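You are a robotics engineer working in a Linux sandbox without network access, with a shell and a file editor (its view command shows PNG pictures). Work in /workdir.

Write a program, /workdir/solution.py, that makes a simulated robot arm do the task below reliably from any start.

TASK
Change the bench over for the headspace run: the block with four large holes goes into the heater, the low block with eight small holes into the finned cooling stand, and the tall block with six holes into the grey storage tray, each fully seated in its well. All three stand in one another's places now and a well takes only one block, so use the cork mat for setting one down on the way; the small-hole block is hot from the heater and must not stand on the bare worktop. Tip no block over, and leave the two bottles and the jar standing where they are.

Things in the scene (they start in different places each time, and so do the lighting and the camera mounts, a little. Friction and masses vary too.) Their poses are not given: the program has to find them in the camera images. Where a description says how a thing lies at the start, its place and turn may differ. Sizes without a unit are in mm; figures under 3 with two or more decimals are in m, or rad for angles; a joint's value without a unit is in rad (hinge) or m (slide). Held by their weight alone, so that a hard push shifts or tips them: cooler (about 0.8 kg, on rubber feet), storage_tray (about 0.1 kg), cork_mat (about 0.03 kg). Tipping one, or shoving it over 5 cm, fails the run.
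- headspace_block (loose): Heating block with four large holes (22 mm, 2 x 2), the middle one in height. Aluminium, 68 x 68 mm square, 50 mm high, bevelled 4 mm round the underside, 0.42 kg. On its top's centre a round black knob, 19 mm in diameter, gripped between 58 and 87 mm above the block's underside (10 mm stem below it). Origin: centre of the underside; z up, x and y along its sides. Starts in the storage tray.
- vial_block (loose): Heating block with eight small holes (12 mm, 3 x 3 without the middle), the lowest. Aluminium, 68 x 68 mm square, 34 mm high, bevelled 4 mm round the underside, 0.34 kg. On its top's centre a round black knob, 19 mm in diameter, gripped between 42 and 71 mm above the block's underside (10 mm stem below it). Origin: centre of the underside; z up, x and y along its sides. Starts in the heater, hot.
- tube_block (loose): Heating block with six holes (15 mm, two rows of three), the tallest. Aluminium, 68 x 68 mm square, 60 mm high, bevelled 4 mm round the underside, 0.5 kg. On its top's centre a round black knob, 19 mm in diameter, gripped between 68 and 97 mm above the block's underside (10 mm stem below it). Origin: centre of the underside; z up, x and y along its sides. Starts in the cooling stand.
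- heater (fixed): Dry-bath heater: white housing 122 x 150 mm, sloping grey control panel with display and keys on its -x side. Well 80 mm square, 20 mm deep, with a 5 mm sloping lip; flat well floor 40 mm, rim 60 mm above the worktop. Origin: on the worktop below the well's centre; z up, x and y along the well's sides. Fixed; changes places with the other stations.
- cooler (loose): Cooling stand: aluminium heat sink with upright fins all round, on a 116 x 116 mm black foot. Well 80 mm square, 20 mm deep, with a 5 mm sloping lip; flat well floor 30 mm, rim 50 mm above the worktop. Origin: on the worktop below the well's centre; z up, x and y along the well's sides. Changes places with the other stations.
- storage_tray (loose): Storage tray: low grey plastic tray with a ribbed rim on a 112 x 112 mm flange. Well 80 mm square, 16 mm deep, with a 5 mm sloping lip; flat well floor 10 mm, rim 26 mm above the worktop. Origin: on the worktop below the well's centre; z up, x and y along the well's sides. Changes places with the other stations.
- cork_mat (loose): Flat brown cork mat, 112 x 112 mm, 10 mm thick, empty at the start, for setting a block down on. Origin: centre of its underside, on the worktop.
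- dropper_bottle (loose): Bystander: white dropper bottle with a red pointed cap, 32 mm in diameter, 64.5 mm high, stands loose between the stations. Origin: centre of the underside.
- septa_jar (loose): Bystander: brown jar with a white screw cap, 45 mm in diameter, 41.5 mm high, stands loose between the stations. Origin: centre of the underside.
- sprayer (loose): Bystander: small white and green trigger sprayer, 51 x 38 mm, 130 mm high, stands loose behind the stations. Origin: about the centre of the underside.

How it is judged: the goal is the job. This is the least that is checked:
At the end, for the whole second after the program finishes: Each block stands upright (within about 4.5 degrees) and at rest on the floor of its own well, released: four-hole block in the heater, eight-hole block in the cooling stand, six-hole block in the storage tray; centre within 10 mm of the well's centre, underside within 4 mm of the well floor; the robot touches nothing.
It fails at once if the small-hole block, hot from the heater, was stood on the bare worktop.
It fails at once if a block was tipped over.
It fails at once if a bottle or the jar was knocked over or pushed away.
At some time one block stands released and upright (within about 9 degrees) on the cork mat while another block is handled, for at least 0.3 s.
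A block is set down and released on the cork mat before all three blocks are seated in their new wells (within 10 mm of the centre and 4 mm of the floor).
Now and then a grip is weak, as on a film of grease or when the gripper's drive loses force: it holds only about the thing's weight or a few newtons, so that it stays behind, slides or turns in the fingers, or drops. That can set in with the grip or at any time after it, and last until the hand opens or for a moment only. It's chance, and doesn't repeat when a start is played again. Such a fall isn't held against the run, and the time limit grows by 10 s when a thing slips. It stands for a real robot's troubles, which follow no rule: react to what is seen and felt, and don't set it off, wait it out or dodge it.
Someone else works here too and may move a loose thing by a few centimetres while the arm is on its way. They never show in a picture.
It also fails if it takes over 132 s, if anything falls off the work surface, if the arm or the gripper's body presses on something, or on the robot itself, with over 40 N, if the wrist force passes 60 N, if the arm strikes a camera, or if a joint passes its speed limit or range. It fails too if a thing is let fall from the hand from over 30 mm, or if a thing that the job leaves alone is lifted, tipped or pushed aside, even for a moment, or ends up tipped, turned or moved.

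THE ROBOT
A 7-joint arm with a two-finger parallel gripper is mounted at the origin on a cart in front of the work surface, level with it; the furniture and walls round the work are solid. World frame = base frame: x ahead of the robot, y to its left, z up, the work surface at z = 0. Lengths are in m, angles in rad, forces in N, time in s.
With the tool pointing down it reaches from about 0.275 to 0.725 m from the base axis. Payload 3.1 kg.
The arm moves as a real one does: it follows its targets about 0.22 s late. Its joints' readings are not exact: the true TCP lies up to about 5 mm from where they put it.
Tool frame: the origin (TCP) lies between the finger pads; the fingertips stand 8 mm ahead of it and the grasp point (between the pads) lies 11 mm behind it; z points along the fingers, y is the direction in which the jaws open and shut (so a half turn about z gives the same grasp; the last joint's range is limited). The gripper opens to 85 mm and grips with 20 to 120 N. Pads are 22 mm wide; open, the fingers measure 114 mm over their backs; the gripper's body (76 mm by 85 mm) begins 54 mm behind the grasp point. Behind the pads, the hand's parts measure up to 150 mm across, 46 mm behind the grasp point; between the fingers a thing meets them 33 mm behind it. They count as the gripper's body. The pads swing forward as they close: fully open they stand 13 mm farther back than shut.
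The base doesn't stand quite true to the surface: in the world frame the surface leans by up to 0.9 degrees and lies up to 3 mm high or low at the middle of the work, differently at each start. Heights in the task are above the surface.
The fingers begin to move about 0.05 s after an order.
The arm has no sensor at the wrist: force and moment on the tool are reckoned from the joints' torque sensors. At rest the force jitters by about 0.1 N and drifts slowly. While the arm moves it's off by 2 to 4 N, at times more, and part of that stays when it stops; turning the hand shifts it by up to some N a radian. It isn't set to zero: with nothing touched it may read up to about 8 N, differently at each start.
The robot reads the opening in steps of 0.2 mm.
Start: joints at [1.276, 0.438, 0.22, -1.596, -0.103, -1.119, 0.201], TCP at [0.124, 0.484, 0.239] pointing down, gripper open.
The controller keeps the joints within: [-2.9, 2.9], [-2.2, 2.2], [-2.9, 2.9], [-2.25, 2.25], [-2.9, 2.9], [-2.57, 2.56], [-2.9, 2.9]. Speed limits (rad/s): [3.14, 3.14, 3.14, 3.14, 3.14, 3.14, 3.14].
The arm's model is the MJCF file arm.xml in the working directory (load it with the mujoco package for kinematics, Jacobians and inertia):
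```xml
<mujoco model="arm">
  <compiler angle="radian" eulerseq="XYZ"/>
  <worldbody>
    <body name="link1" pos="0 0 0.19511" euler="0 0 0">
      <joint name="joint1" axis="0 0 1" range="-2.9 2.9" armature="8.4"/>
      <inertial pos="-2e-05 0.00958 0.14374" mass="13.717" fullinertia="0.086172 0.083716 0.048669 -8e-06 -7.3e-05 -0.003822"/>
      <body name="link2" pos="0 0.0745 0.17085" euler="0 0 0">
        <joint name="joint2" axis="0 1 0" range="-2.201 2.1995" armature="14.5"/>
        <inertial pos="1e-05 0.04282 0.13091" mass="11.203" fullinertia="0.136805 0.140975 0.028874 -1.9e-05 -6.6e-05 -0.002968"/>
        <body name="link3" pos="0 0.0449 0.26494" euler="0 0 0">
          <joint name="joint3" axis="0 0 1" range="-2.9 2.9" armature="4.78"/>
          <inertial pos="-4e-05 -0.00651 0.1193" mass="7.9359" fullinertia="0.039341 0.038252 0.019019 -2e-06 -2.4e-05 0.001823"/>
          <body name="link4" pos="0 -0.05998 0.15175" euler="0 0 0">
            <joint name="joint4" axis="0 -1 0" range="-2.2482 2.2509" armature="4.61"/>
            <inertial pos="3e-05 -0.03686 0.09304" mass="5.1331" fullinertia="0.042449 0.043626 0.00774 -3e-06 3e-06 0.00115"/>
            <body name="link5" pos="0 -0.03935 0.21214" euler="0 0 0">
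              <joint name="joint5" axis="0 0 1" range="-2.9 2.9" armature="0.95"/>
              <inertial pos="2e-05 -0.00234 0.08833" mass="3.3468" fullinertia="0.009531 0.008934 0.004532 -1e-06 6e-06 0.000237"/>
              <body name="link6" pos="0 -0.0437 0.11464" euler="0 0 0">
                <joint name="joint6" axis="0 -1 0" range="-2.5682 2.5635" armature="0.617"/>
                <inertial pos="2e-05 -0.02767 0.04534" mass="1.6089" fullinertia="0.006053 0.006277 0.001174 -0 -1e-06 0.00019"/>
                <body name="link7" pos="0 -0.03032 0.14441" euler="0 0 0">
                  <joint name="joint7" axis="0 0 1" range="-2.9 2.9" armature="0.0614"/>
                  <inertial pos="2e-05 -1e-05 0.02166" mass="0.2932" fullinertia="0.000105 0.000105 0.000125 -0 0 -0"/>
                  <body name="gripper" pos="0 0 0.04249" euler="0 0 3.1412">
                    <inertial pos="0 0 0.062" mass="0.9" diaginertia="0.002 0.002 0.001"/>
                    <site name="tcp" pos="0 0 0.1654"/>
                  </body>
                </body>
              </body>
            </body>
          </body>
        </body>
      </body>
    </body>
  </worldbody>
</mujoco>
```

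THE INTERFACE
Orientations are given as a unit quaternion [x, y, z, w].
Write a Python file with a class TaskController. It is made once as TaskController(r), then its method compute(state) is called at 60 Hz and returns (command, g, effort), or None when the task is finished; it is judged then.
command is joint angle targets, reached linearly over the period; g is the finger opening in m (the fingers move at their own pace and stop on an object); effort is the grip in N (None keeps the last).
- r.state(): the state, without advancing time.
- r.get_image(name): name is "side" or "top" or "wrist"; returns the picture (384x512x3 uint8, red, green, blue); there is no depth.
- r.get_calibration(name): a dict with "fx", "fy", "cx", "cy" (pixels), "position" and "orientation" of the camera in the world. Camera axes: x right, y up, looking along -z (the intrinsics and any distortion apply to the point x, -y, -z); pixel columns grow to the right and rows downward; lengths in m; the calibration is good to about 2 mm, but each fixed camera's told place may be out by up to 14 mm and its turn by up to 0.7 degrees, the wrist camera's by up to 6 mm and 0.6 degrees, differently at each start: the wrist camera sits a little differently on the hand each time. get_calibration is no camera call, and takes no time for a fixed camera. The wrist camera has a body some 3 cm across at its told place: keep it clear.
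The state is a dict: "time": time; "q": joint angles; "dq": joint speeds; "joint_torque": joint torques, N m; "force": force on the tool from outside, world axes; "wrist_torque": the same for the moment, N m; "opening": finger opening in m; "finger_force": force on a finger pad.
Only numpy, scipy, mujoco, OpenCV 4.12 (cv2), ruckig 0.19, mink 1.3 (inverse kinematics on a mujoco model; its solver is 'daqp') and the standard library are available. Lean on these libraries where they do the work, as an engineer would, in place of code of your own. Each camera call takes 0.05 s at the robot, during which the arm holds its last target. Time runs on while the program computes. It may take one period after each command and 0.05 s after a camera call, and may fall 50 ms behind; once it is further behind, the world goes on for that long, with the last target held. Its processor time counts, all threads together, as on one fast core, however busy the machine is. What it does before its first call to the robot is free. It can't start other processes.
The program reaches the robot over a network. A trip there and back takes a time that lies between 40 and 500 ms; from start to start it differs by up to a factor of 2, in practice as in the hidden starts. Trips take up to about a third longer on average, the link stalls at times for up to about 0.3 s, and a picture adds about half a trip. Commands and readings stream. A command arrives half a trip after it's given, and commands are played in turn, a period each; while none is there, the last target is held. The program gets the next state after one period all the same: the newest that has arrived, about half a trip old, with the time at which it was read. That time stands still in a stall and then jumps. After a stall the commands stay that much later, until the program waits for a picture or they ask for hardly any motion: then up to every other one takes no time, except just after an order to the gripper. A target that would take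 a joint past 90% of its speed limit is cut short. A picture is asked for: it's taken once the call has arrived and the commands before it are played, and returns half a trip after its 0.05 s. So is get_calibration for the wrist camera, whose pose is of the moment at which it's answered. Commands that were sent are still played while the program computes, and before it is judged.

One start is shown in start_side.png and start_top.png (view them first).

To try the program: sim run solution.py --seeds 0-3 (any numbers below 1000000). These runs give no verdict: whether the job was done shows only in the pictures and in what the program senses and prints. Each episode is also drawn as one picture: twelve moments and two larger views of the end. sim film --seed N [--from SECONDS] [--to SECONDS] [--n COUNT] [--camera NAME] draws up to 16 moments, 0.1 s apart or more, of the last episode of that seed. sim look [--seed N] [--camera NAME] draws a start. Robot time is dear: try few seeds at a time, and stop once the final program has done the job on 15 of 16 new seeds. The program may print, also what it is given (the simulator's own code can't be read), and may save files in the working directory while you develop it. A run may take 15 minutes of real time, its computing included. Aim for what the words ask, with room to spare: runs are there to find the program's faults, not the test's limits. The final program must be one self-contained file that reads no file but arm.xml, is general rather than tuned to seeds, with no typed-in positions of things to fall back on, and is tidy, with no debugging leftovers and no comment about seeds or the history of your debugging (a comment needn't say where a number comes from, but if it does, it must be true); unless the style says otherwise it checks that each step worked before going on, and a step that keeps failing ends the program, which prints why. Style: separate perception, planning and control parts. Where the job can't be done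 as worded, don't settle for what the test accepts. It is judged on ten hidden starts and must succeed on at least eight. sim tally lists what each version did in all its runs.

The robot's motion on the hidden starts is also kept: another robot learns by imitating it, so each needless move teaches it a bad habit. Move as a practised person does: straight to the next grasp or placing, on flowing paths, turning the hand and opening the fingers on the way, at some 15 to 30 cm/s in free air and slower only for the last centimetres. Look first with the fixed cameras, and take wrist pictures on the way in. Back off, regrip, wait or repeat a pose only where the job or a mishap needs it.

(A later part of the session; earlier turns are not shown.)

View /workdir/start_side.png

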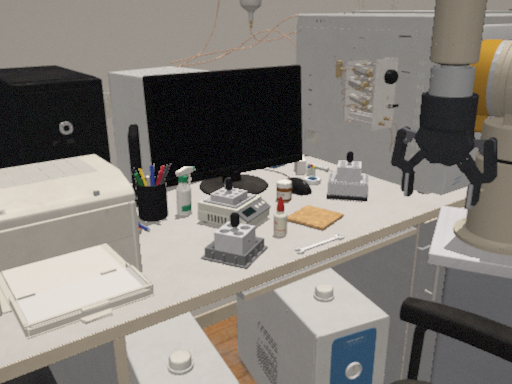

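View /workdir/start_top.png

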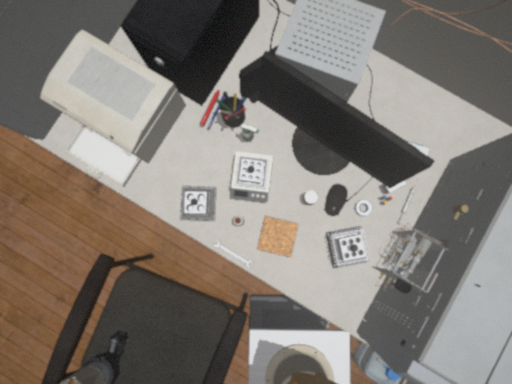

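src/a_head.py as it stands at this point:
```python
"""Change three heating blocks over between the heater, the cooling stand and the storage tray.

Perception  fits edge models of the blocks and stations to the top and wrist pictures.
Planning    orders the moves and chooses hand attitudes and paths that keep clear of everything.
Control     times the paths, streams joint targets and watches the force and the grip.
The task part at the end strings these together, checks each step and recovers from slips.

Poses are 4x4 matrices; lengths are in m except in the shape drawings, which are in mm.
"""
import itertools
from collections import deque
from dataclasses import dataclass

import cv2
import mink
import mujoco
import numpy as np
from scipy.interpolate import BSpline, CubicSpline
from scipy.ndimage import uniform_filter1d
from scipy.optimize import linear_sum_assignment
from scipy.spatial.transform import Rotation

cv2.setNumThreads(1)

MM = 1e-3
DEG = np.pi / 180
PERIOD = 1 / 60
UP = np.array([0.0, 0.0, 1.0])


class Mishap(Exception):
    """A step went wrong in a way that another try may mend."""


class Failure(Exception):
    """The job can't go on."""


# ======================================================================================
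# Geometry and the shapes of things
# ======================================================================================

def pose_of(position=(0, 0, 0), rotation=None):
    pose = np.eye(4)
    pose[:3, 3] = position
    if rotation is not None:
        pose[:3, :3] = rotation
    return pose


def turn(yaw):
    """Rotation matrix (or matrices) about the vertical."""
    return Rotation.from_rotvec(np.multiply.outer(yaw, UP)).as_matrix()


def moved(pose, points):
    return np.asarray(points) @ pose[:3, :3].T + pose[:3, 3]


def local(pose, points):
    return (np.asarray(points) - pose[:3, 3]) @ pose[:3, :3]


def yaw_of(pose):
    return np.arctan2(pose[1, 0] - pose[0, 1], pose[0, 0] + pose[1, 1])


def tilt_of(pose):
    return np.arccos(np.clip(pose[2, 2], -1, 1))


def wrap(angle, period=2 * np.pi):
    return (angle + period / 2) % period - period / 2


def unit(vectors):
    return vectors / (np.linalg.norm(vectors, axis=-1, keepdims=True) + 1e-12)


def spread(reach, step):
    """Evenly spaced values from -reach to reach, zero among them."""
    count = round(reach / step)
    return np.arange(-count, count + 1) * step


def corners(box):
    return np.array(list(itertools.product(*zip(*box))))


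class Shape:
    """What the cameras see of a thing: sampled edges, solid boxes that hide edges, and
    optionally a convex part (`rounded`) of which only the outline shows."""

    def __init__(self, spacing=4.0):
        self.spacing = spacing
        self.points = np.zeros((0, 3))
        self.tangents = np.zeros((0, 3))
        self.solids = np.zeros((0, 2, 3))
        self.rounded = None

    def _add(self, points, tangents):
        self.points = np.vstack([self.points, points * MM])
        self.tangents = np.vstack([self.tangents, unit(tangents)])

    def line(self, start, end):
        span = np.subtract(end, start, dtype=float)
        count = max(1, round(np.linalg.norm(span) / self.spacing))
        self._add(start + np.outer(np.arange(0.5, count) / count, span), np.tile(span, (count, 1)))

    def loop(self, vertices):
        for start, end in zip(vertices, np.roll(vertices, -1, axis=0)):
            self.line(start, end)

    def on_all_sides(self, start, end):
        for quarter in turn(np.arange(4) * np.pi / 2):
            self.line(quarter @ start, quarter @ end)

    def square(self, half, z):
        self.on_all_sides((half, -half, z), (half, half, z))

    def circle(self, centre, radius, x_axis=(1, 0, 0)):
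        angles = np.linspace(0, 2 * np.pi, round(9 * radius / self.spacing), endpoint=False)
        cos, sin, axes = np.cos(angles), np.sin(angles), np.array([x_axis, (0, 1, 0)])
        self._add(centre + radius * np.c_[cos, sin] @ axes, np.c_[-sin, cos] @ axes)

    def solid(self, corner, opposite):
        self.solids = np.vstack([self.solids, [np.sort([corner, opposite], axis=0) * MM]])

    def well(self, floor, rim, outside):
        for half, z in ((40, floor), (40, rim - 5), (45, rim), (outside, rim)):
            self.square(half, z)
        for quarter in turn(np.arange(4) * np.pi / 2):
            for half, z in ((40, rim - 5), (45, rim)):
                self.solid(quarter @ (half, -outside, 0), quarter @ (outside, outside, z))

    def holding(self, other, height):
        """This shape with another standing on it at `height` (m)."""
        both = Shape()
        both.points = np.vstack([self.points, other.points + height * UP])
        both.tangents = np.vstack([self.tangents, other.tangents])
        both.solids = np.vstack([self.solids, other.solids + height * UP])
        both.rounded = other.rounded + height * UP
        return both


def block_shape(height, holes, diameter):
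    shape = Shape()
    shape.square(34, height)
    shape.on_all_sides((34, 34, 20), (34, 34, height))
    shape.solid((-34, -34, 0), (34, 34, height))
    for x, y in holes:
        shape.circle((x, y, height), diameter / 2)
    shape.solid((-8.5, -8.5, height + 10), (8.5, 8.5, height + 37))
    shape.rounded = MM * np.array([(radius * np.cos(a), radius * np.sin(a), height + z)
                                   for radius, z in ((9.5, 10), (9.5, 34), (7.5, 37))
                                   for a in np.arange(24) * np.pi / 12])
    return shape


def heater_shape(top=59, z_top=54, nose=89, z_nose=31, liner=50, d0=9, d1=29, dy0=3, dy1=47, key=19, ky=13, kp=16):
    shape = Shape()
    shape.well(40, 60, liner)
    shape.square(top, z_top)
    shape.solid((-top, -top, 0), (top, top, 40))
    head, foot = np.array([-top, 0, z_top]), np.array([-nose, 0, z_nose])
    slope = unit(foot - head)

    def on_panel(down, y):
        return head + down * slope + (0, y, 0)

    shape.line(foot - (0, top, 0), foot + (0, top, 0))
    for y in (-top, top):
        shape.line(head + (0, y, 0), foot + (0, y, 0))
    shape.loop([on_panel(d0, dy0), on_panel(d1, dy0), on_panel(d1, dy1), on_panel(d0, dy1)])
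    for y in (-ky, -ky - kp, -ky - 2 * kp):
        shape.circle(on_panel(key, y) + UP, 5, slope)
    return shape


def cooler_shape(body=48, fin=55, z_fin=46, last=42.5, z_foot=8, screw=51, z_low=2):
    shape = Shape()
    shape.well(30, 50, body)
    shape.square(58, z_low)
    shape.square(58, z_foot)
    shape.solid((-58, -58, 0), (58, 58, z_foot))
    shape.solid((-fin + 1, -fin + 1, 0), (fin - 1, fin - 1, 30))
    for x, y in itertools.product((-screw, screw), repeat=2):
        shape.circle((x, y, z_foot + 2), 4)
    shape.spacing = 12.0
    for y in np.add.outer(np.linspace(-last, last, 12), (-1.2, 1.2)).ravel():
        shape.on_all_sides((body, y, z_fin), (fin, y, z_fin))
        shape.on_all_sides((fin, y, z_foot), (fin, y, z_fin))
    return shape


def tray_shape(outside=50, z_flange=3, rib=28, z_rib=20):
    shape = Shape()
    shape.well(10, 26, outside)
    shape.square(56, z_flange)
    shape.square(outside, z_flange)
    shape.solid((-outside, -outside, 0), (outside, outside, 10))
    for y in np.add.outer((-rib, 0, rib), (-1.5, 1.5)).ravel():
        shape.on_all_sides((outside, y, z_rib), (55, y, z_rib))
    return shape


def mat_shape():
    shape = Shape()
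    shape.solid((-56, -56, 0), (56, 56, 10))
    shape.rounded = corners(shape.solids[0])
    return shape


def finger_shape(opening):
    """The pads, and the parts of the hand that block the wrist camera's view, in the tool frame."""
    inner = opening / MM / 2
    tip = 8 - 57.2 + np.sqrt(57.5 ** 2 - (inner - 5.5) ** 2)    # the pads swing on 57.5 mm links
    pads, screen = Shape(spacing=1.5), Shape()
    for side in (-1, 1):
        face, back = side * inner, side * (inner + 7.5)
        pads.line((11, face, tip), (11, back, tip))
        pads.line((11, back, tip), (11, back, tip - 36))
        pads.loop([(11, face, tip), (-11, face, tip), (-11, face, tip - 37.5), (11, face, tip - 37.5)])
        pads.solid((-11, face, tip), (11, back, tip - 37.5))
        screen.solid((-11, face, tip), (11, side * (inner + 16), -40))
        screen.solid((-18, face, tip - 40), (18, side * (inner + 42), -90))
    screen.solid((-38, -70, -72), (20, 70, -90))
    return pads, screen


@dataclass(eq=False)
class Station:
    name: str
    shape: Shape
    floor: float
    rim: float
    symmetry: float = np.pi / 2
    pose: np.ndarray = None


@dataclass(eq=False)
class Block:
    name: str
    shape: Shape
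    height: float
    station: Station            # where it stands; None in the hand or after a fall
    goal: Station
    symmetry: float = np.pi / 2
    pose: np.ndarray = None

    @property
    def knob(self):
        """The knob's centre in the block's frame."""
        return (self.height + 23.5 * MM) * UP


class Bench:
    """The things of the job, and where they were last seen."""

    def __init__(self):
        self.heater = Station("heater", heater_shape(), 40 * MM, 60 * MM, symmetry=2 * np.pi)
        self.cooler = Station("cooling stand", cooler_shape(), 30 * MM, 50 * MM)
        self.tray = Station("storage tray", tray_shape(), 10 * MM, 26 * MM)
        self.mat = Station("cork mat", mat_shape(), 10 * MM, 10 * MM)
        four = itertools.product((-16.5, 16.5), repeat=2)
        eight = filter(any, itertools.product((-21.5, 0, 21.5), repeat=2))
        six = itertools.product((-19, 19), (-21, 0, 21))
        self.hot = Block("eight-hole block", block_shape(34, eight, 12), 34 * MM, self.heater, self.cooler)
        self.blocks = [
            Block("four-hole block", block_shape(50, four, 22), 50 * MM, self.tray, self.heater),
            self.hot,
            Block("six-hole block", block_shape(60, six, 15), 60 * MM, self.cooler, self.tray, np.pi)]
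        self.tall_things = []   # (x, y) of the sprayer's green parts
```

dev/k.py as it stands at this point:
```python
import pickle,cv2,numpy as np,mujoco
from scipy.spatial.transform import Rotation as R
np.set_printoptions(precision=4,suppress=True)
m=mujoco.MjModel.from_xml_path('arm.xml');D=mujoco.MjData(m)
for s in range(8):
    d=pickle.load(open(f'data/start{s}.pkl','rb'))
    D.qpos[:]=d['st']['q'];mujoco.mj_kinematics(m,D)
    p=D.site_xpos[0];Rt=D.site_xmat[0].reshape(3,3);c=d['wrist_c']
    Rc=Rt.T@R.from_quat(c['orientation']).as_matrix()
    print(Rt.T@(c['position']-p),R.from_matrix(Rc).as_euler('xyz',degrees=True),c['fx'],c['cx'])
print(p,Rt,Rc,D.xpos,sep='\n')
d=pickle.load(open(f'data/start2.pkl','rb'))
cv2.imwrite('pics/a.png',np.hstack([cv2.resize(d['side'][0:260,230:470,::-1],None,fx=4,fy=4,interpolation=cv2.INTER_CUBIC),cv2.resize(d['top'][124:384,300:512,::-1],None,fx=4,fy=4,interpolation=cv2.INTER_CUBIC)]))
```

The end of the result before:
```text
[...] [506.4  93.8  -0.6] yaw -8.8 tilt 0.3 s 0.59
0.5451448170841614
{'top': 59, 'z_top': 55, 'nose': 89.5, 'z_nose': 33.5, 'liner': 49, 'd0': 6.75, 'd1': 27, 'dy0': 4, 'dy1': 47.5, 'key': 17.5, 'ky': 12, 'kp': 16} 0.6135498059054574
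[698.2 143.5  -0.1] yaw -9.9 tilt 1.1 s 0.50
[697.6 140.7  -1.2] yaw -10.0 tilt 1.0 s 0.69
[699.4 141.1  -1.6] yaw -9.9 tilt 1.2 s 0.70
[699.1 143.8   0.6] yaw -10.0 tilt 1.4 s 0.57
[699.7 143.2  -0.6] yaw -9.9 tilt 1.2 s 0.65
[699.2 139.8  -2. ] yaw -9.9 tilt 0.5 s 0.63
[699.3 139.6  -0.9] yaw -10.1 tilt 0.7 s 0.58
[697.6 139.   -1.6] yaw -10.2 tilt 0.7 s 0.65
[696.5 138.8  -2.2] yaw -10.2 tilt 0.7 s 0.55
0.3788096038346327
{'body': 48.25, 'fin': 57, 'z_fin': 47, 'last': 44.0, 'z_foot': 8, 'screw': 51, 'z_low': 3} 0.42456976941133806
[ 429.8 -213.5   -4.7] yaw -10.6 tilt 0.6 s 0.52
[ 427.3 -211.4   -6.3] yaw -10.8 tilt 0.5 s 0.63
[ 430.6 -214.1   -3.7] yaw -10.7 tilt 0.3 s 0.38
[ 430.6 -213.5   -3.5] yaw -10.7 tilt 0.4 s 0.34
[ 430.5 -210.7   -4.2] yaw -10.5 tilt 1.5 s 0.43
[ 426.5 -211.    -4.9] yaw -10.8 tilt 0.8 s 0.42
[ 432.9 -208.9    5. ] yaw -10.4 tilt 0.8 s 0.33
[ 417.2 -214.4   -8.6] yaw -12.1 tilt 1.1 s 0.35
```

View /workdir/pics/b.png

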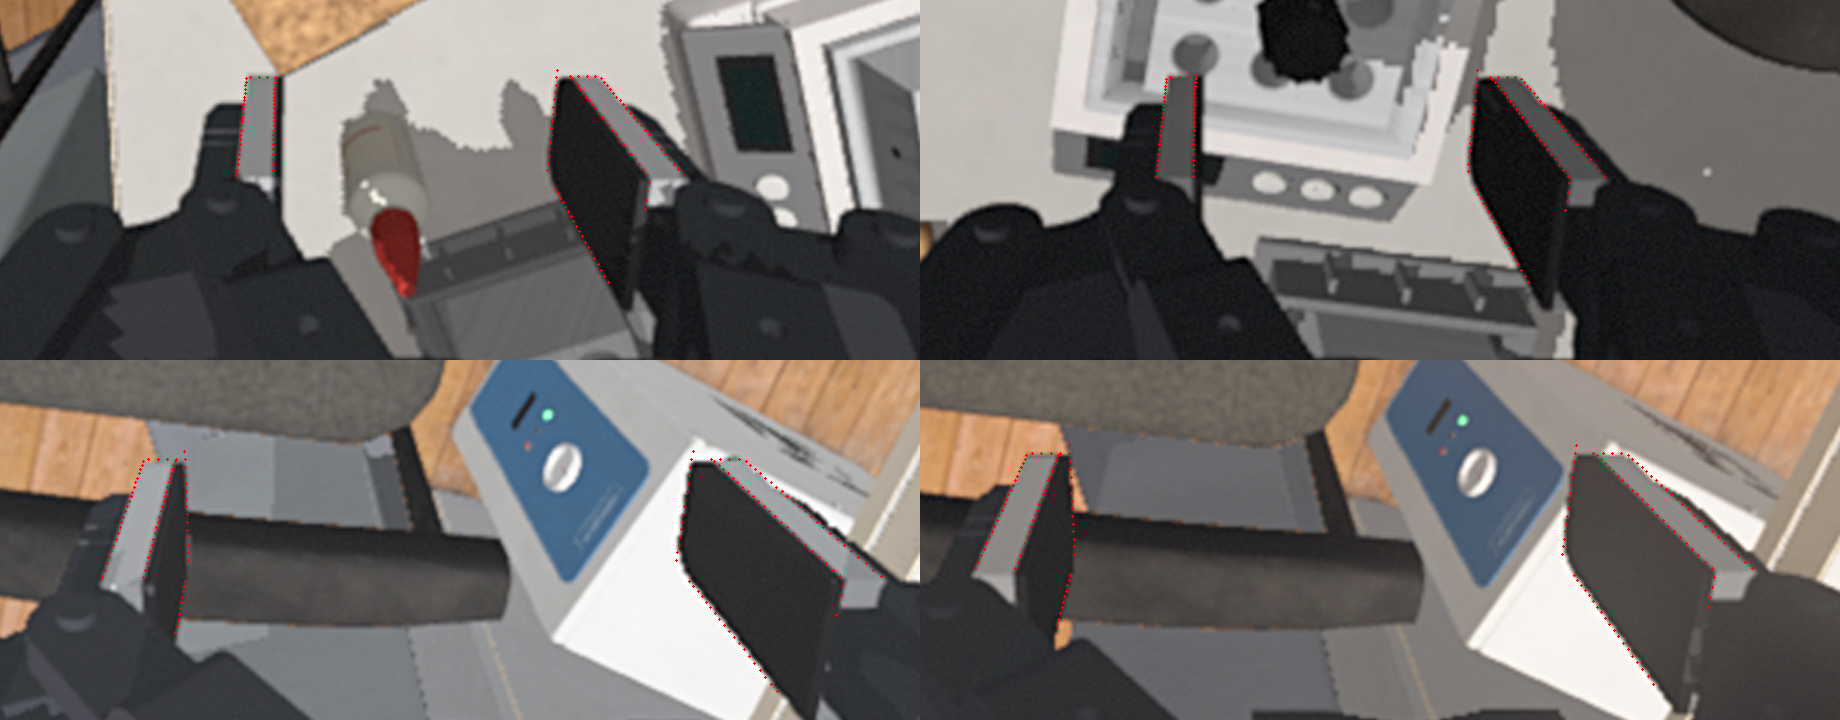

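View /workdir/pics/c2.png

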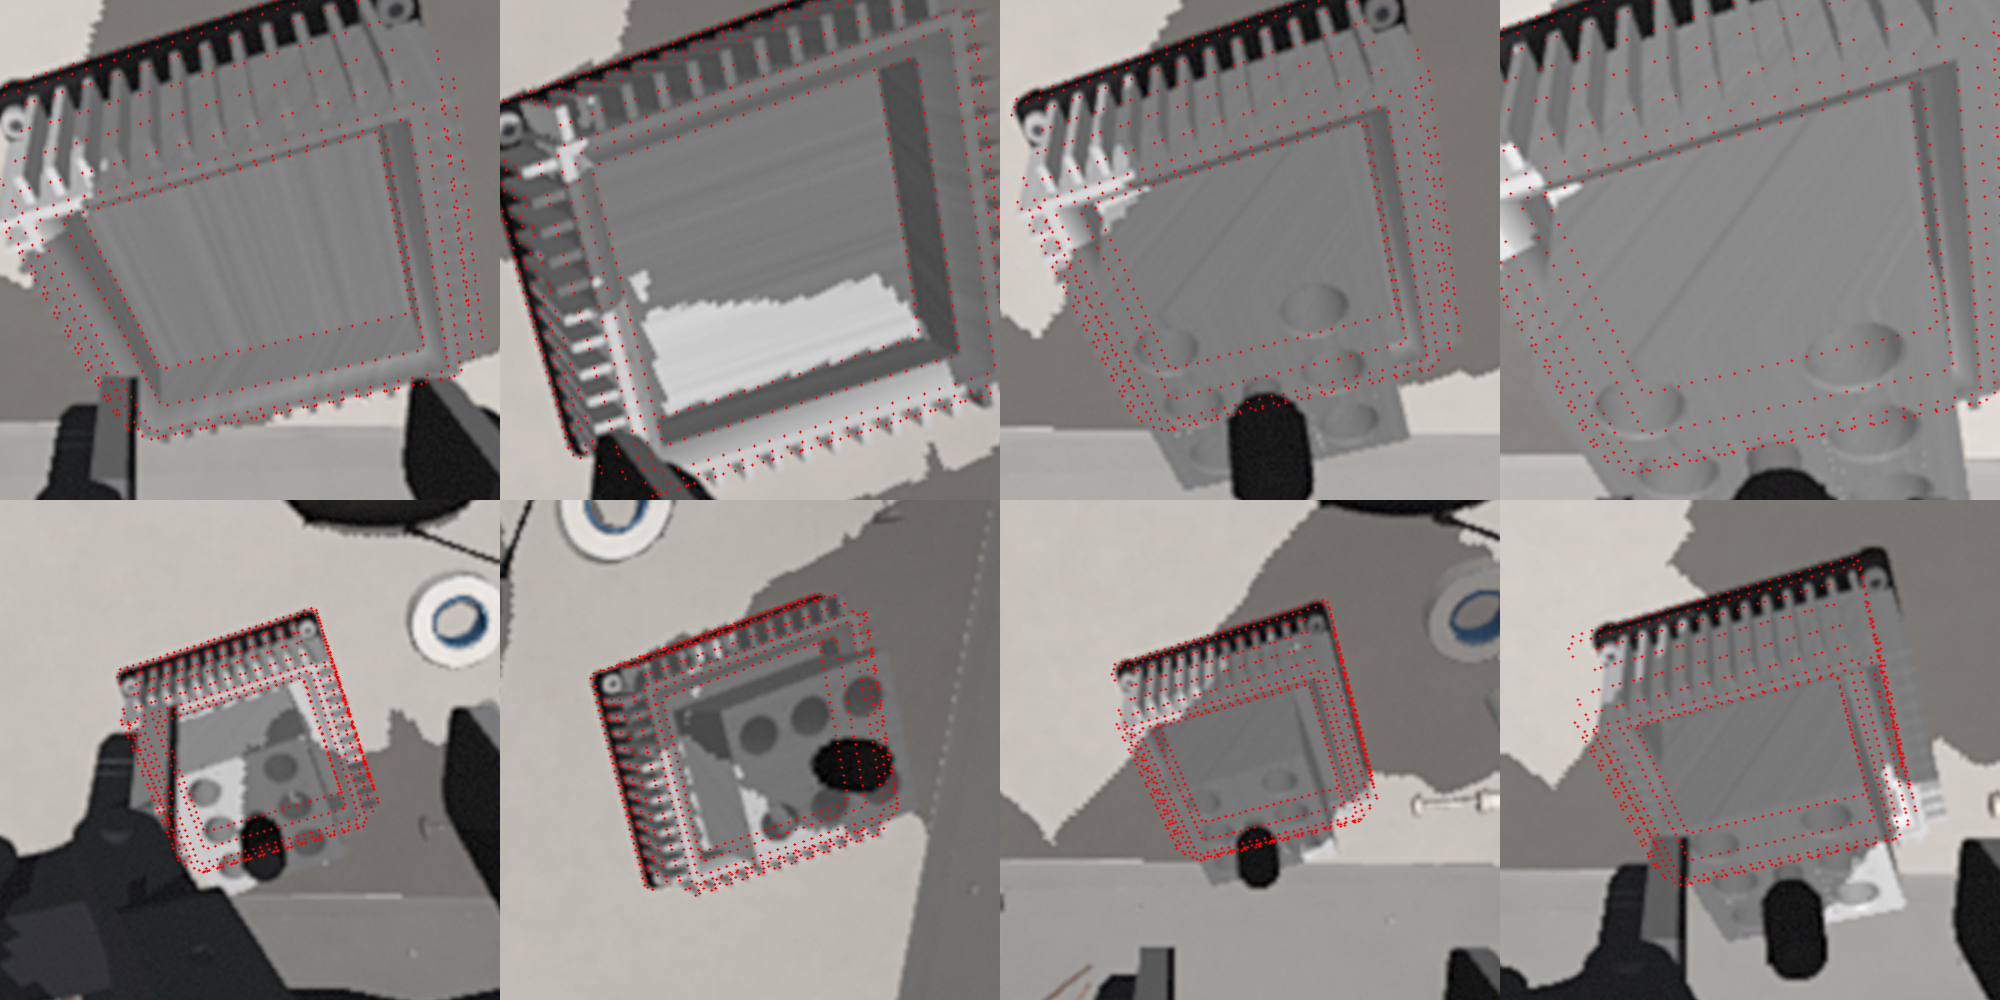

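```bash
cd /workdir; python - <<'E'
s=open('src/a_head.py').read()
s=s.replace("top=59, z_top=54, nose=89, z_nose=31, liner=50, d0=9, d1=29, dy0=3, dy1=47, key=19, ky=13","top=59, z_top=55, nose=89.5, z_nose=33.5, liner=49, d0=7, d1=27, dy0=4, dy1=47.5, key=17.5, ky=12")
s=s.replace("body=48, fin=55, z_fin=46, last=42.5, z_foot=8, screw=51, z_low=2","body=49, fin=57, z_fin=47, last=44, z_foot=8, screw=52, z_low=3")
s=s.replace("    shape.solid((-fin + 1, -fin + 1, 0), (fin - 1, fin - 1, 30))\n","    shape.solid((-fin + 1, -last, 0), (fin - 1, last, 40))\n    shape.solid((-last, -fin + 1, 0), (last, fin - 1, 40))\n")
s=s.replace("outside=50, z_flange=3","outside=49, z_flange=2.5")
a=s.index('        face, back = side * inner');b=s.index('        screen.solid((-11')
s=s[:a]+'''        face, front, back = (side * (inner + y) for y in (1.2, 2.2, 7.5))
        for y in (front, back):
            pads.line((9.3, y, tip - 1), (9.3, y, tip - 35))
        pads.line((9.3, face, tip - 1), (9.3, back, tip - 1))
        if side > 0:
            pads.line((7, face, tip + 3.5), (-13.7, face, tip + 3.5))
            pads.line((-13.7, face, tip - 1), (-13.7, face, tip - 29))
'''+s[b:]
open('src/a_head.py','w').write(s)
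E
cat > src/c_survey.py <<'E'
def blobs(mask, smallest, largest):
    """Pixel lists of the mask's patches whose area is in this range."""
    count, labels, stats, _ = cv2.connectedComponentsWithStats(mask.astype(np.uint8))
    found = []
    for label in range(1, count):
        x, y, width, height, area = stats[label]
        if smallest <= area <= largest:
            found.append(np.argwhere(labels[y:y + height, x:x + width] == label)[:, ::-1] + (x, y))
    return found


def within_reach(points, slack=0.04):
    distance = np.hypot(points[..., 0], points[..., 1])
    return (points[..., 0] > 0.25) & (distance < 0.725 + slack)


def knob_pixels(picture, camera, count):
    """The pixels that look most like a black knob from above: dark, with brighter ground all round."""
    grey = cv2.GaussianBlur(brightness(picture), (0, 0), 1.0)
    radius = 24 * MM * camera.focal[0] / camera.position[2]
    ring = [np.roll(grey, (round(radius * np.sin(a)), round(radius * np.cos(a))), axis=(0, 1))
            for a in np.arange(12) * np.pi / 6]
    contrast = (np.min(ring, axis=0) + np.mean(ring, axis=0)) / 2 - grey
    pixels = np.argwhere((contrast == cv2.dilate(contrast, np.ones((15, 15)))) & (contrast > 15))[:, ::-1]
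    pixels = pixels[within_reach(camera.at_height(pixels, 0.1))]
    return pixels[np.argsort(-contrast[pixels[:, 1], pixels[:, 0]])[:count]]


def find_mat(picture, camera):
    """The cork mat's pose in the top picture: the squarest cork-coloured patch of its size."""
    cork = cv2.morphologyEx((corkiness(picture) > 70).astype(np.uint8), cv2.MORPH_OPEN, np.ones((3, 3)))
    found = []
    for pixels in blobs(cork, 600, 2000):
        patch = camera.at_height(pixels, 10 * MM)
        centre, sides, angle = cv2.minAreaRect(patch[:, :2].astype(np.float32))
        misfit = np.abs(np.subtract(sides, 112 * MM)).max()
        if misfit < 25 * MM and within_reach(np.array(centre)):
            found.append((misfit, pose_of((*centre, 0), turn(wrap(angle * DEG, np.pi / 2)))))
    if not found:
        raise Mishap("the cork mat isn't in the top picture")
    return min(found, key=lambda entry: entry[0])[1]


def find_sprayer(picture, camera):
    """Places of green things near the work: the sprayer is the one bystander as tall as the knobs."""
    red, green, blue = cv2.split(cv2.GaussianBlur(picture.astype(np.float32), (0, 0), 0.8))
    patches = blobs((green - red > 14 + 0.06 * green) & (green > blue), 2, 200)
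    places = [camera.at_height(pixels.mean(axis=0), 0.1) for pixels in patches]
    return [place[:2] for place in places if within_reach(place, slack=0.15)]


def survey(picture, camera, bench):
    """Place the stations, their blocks, the mat and the sprayer from the top picture."""
    view = View(brightness(picture), camera)
    knobs = knob_pixels(picture, camera, 5)
    if len(knobs) < len(bench.blocks):
        raise Mishap("the top picture shows fewer than three knobs")
    nearby = np.array(list(itertools.product(spread(2, 1), repeat=2)))
    fits = []
    for block, pixel in itertools.product(bench.blocks, knobs):
        station = block.station
        shape, knob = station.shape.holding(block.shape, station.floor), block.knob + station.floor * UP
        places = camera.at_height(pixel + nearby, knob[2])
        rotations = turn(spread(max(block.symmetry, station.symmetry) / 2, 5 * DEG)[1:])
        starts = view.search(shape, pose_of(places.mean(axis=0) - knob), rotations, places, knob, keep=2)
        fits.append(view.best(shape, starts, 0, 0))
    support = np.reshape([fit.support for fit in fits], (-1, len(knobs)))
    DEBUG and print(np.round(support * 100).tolist())
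    for row, column in zip(*linear_sum_assignment(support, maximize=True)):
        block, fit = bench.blocks[row], fits[row * len(knobs) + column]
        block.station.pose = fit.pose
        block.pose = fit.pose @ pose_of(block.station.floor * UP)
    bench.mat.pose = find_mat(picture, camera)
    bench.tall_things = find_sprayer(picture, camera)


E
cat > dev/t8.py <<'E'
exec(open('dev/v.py').read());DEBUG=1
ims=[]
for s in range(int(sys.argv[1]),int(sys.argv[2])):
    d=pickle.load(open(f'data/start{s}.pkl','rb'));B=Bench();c=Camera(d['top_c']);t=time.process_time();survey(d['top'],c,B)
    print(s,'%.2f'%(time.process_time()-t),[(x.pose[:2,3].round(3).tolist(),round(yaw_of(x.pose)/DEG)) for x in (B.heater,B.cooler,B.tray,B.mat)],len(B.tall_things))
    im=draw(d['top'],View(brightness(d['top']),c),[(x.shape,x.pose) for x in (B.heater,B.cooler,B.tray,B.mat)],4)
    for p in B.tall_things: cv2.circle(im,tuple((4*c.project(np.r_[p,.1])).astype(int)),20,(255,0,255),2)
    ims.append(cv2.resize(im[380:1180,650:1700],None,fx=.48,fy=.48,interpolation=cv2.INTER_AREA))
sheet(ims,4)
E
python dev/t8.py 0 16
```

View /workdir/pics/a.png

```text
[[38.0, 40.0, 33.0, 10.0, 9.0], [48.0, 31.0, 28.0, 10.0, 9.0], [35.0, 30.0, 30.0, 9.0, 8.0]]
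0 0.75 [([0.662, 0.208], -12), ([0.593, 0.414], 4), ([0.416, 0.138], -12), ([0.436, -0.027], -6)] 2
[[40.0, 31.0, 40.0, 15.0, 8.0], [45.0, 33.0, 31.0, 14.0, 8.0], [32.0, 39.0, 28.0, 12.0, 6.0]]
1 0.76 [([0.568, 0.358], 10), ([0.441, -0.197], -2), ([0.606, 0.16], 0), ([0.405, 0.088], -8)] 1
[[41.0, 33.0, 10.0, 39.0, 10.0], [51.0, 33.0, 10.0, 29.0, 12.0], [37.0, 38.0, 8.0, 26.0, 7.0]]
2 0.70 [([0.713, 0.141], -10), ([0.438, -0.212], -10), ([0.523, 0.095], -8), ([0.536, 0.324], 2)] 1
[[41.0, 40.0, 33.0, 10.0, 11.0], [49.0, 32.0, 33.0, 11.0, 14.0], [33.0, 32.0, 37.0, 8.0, 8.0]]
3 0.73 [([0.661, 0.224], 2), ([0.447, -0.195], -8), ([0.538, 0.046], 2), ([0.6, 0.37], 6)] 1
[[33.0, 42.0, 32.0, 7.0, 16.0], [43.0, 29.0, 28.0, 5.0, 16.0], [32.0, 29.0, 39.0, 6.0, 15.0]]
4 0.66 [([0.578, 0.382], -10), ([0.397, -0.127], -8), ([0.493, 0.015], -1), ([0.547, 0.204], 7)] 2
[[40.0, 36.0, 38.0, 16.0, 9.0], [30.0, 41.0, 36.0, 18.0, 8.0], [30.0, 37.0, 38.0, 14.0, 8.0]]
5 0.76 [([0.464, 0.032], -5), ([0.637, 0.123], -11), ([0.499, 0.236], -7), ([0.436, -0.198], -14)] 1
[[35.0, 42.0, 29.0, 7.0, 13.0], [45.0, 30.0, 29.0, 8.0, 14.0], [28.0, 32.0, 38.0, 7.0, 9.0]]
6 0.75 [([0.431, -0.128], -2), ([0.697, 0.115], -4), ([0.46, 0.118], 9), ([0.596, 0.293], 2)] 0
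[[35.0, 39.0, 31.0, 5.0, 9.0], [40.0, 30.0, 32.0, 10.0, 9.0], [30.0, 27.0, 37.0, 5.0, 8.0]]
7 0.69 [([0.434, -0.114], -6), ([0.663, 0.19], 7), ([0.547, 0.338], -5), ([0.476, 0.084], -3)] 1
[[26.0, 42.0, 35.0, 7.0, 8.0], [34.0, 31.0, 30.0, 10.0, 7.0], [23.0, 31.0, 34.0, 7.0, 6.0]]
8 0.77 [([0.421, -0.168], 6), ([0.554, 0.222], -4), ([0.508, 0.016], -6), ([0.594, 0.38], 2)] 1
[[38.0, 42.0, 31.0, 16.0, 8.0], [43.0, 32.0, 32.0, 13.0, 10.0], [28.0, 32.0, 35.0, 8.0, 7.0]]
9 0.77 [([0.623, 0.374], 6), ([0.656, 0.203], 9), ([0.481, 0.092], -10), ([0.454, -0.2], -10)] 1
[[35.0, 34.0, 41.0, 6.0, 10.0], [46.0, 33.0, 30.0, 9.0, 11.0], [30.0, 34.0, 27.0, 6.0, 8.0]]
10 0.75 [([0.666, 0.239], -9), ([0.414, -0.186], 8), ([0.601, 0.396], -4), ([0.439, 0.069], 9)] 1
[[36.0, 30.0, 37.0, 12.0, 8.0], [52.0, 29.0, 29.0, 15.0, 8.0], [31.0, 27.0, 28.0, 10.0, 8.0]]
11 0.75 [([0.392, -0.18], -11), ([0.596, 0.313], -10), ([0.597, 0.149], 0), ([0.434, 0.02], 4)] 2
[[36.0, 31.0, 38.0, 10.0, 10.0], [31.0, 40.0, 28.0, 11.0, 10.0], [39.0, 27.0, 29.0, 8.0, 7.0]]
12 0.72 [([0.439, -0.179], -9), ([0.583, 0.408], -9), ([0.537, 0.061], 0), ([0.59, 0.231], 11)] 1
[[36.0, 34.0, 41.0, 7.0, 15.0], [47.0, 34.0, 35.0, 8.0, 17.0], [34.0, 35.0, 30.0, 6.0, 15.0]]
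13 0.72 [([0.597, 0.386], -6), ([0.639, 0.143], -10), ([0.439, -0.078], 7), ([0.465, 0.099], -1)] 1
[[36.0, 44.0, 34.0, 15.0, 5.0], [49.0, 33.0, 30.0, 16.0, 5.0], [30.0, 31.0, 30.0, 15.0, 4.0]]
14 0.73 [([0.689, 0.211], 8), ([0.424, -0.2], 6), ([0.513, 0.246], -9), ([0.44, 0.069], -7)] 1
[[35.0, 34.0, 6.0, 43.0, 11.0], [41.0, 33.0, 7.0, 32.0, 15.0], [31.0, 40.0, 6.0, 28.0, 11.0]]
15 0.69 [([0.589, 0.219], -11), ([0.572, 0.397], -4), ([0.393, -0.175], 9), ([0.468, 0.045], 4)] 1
```

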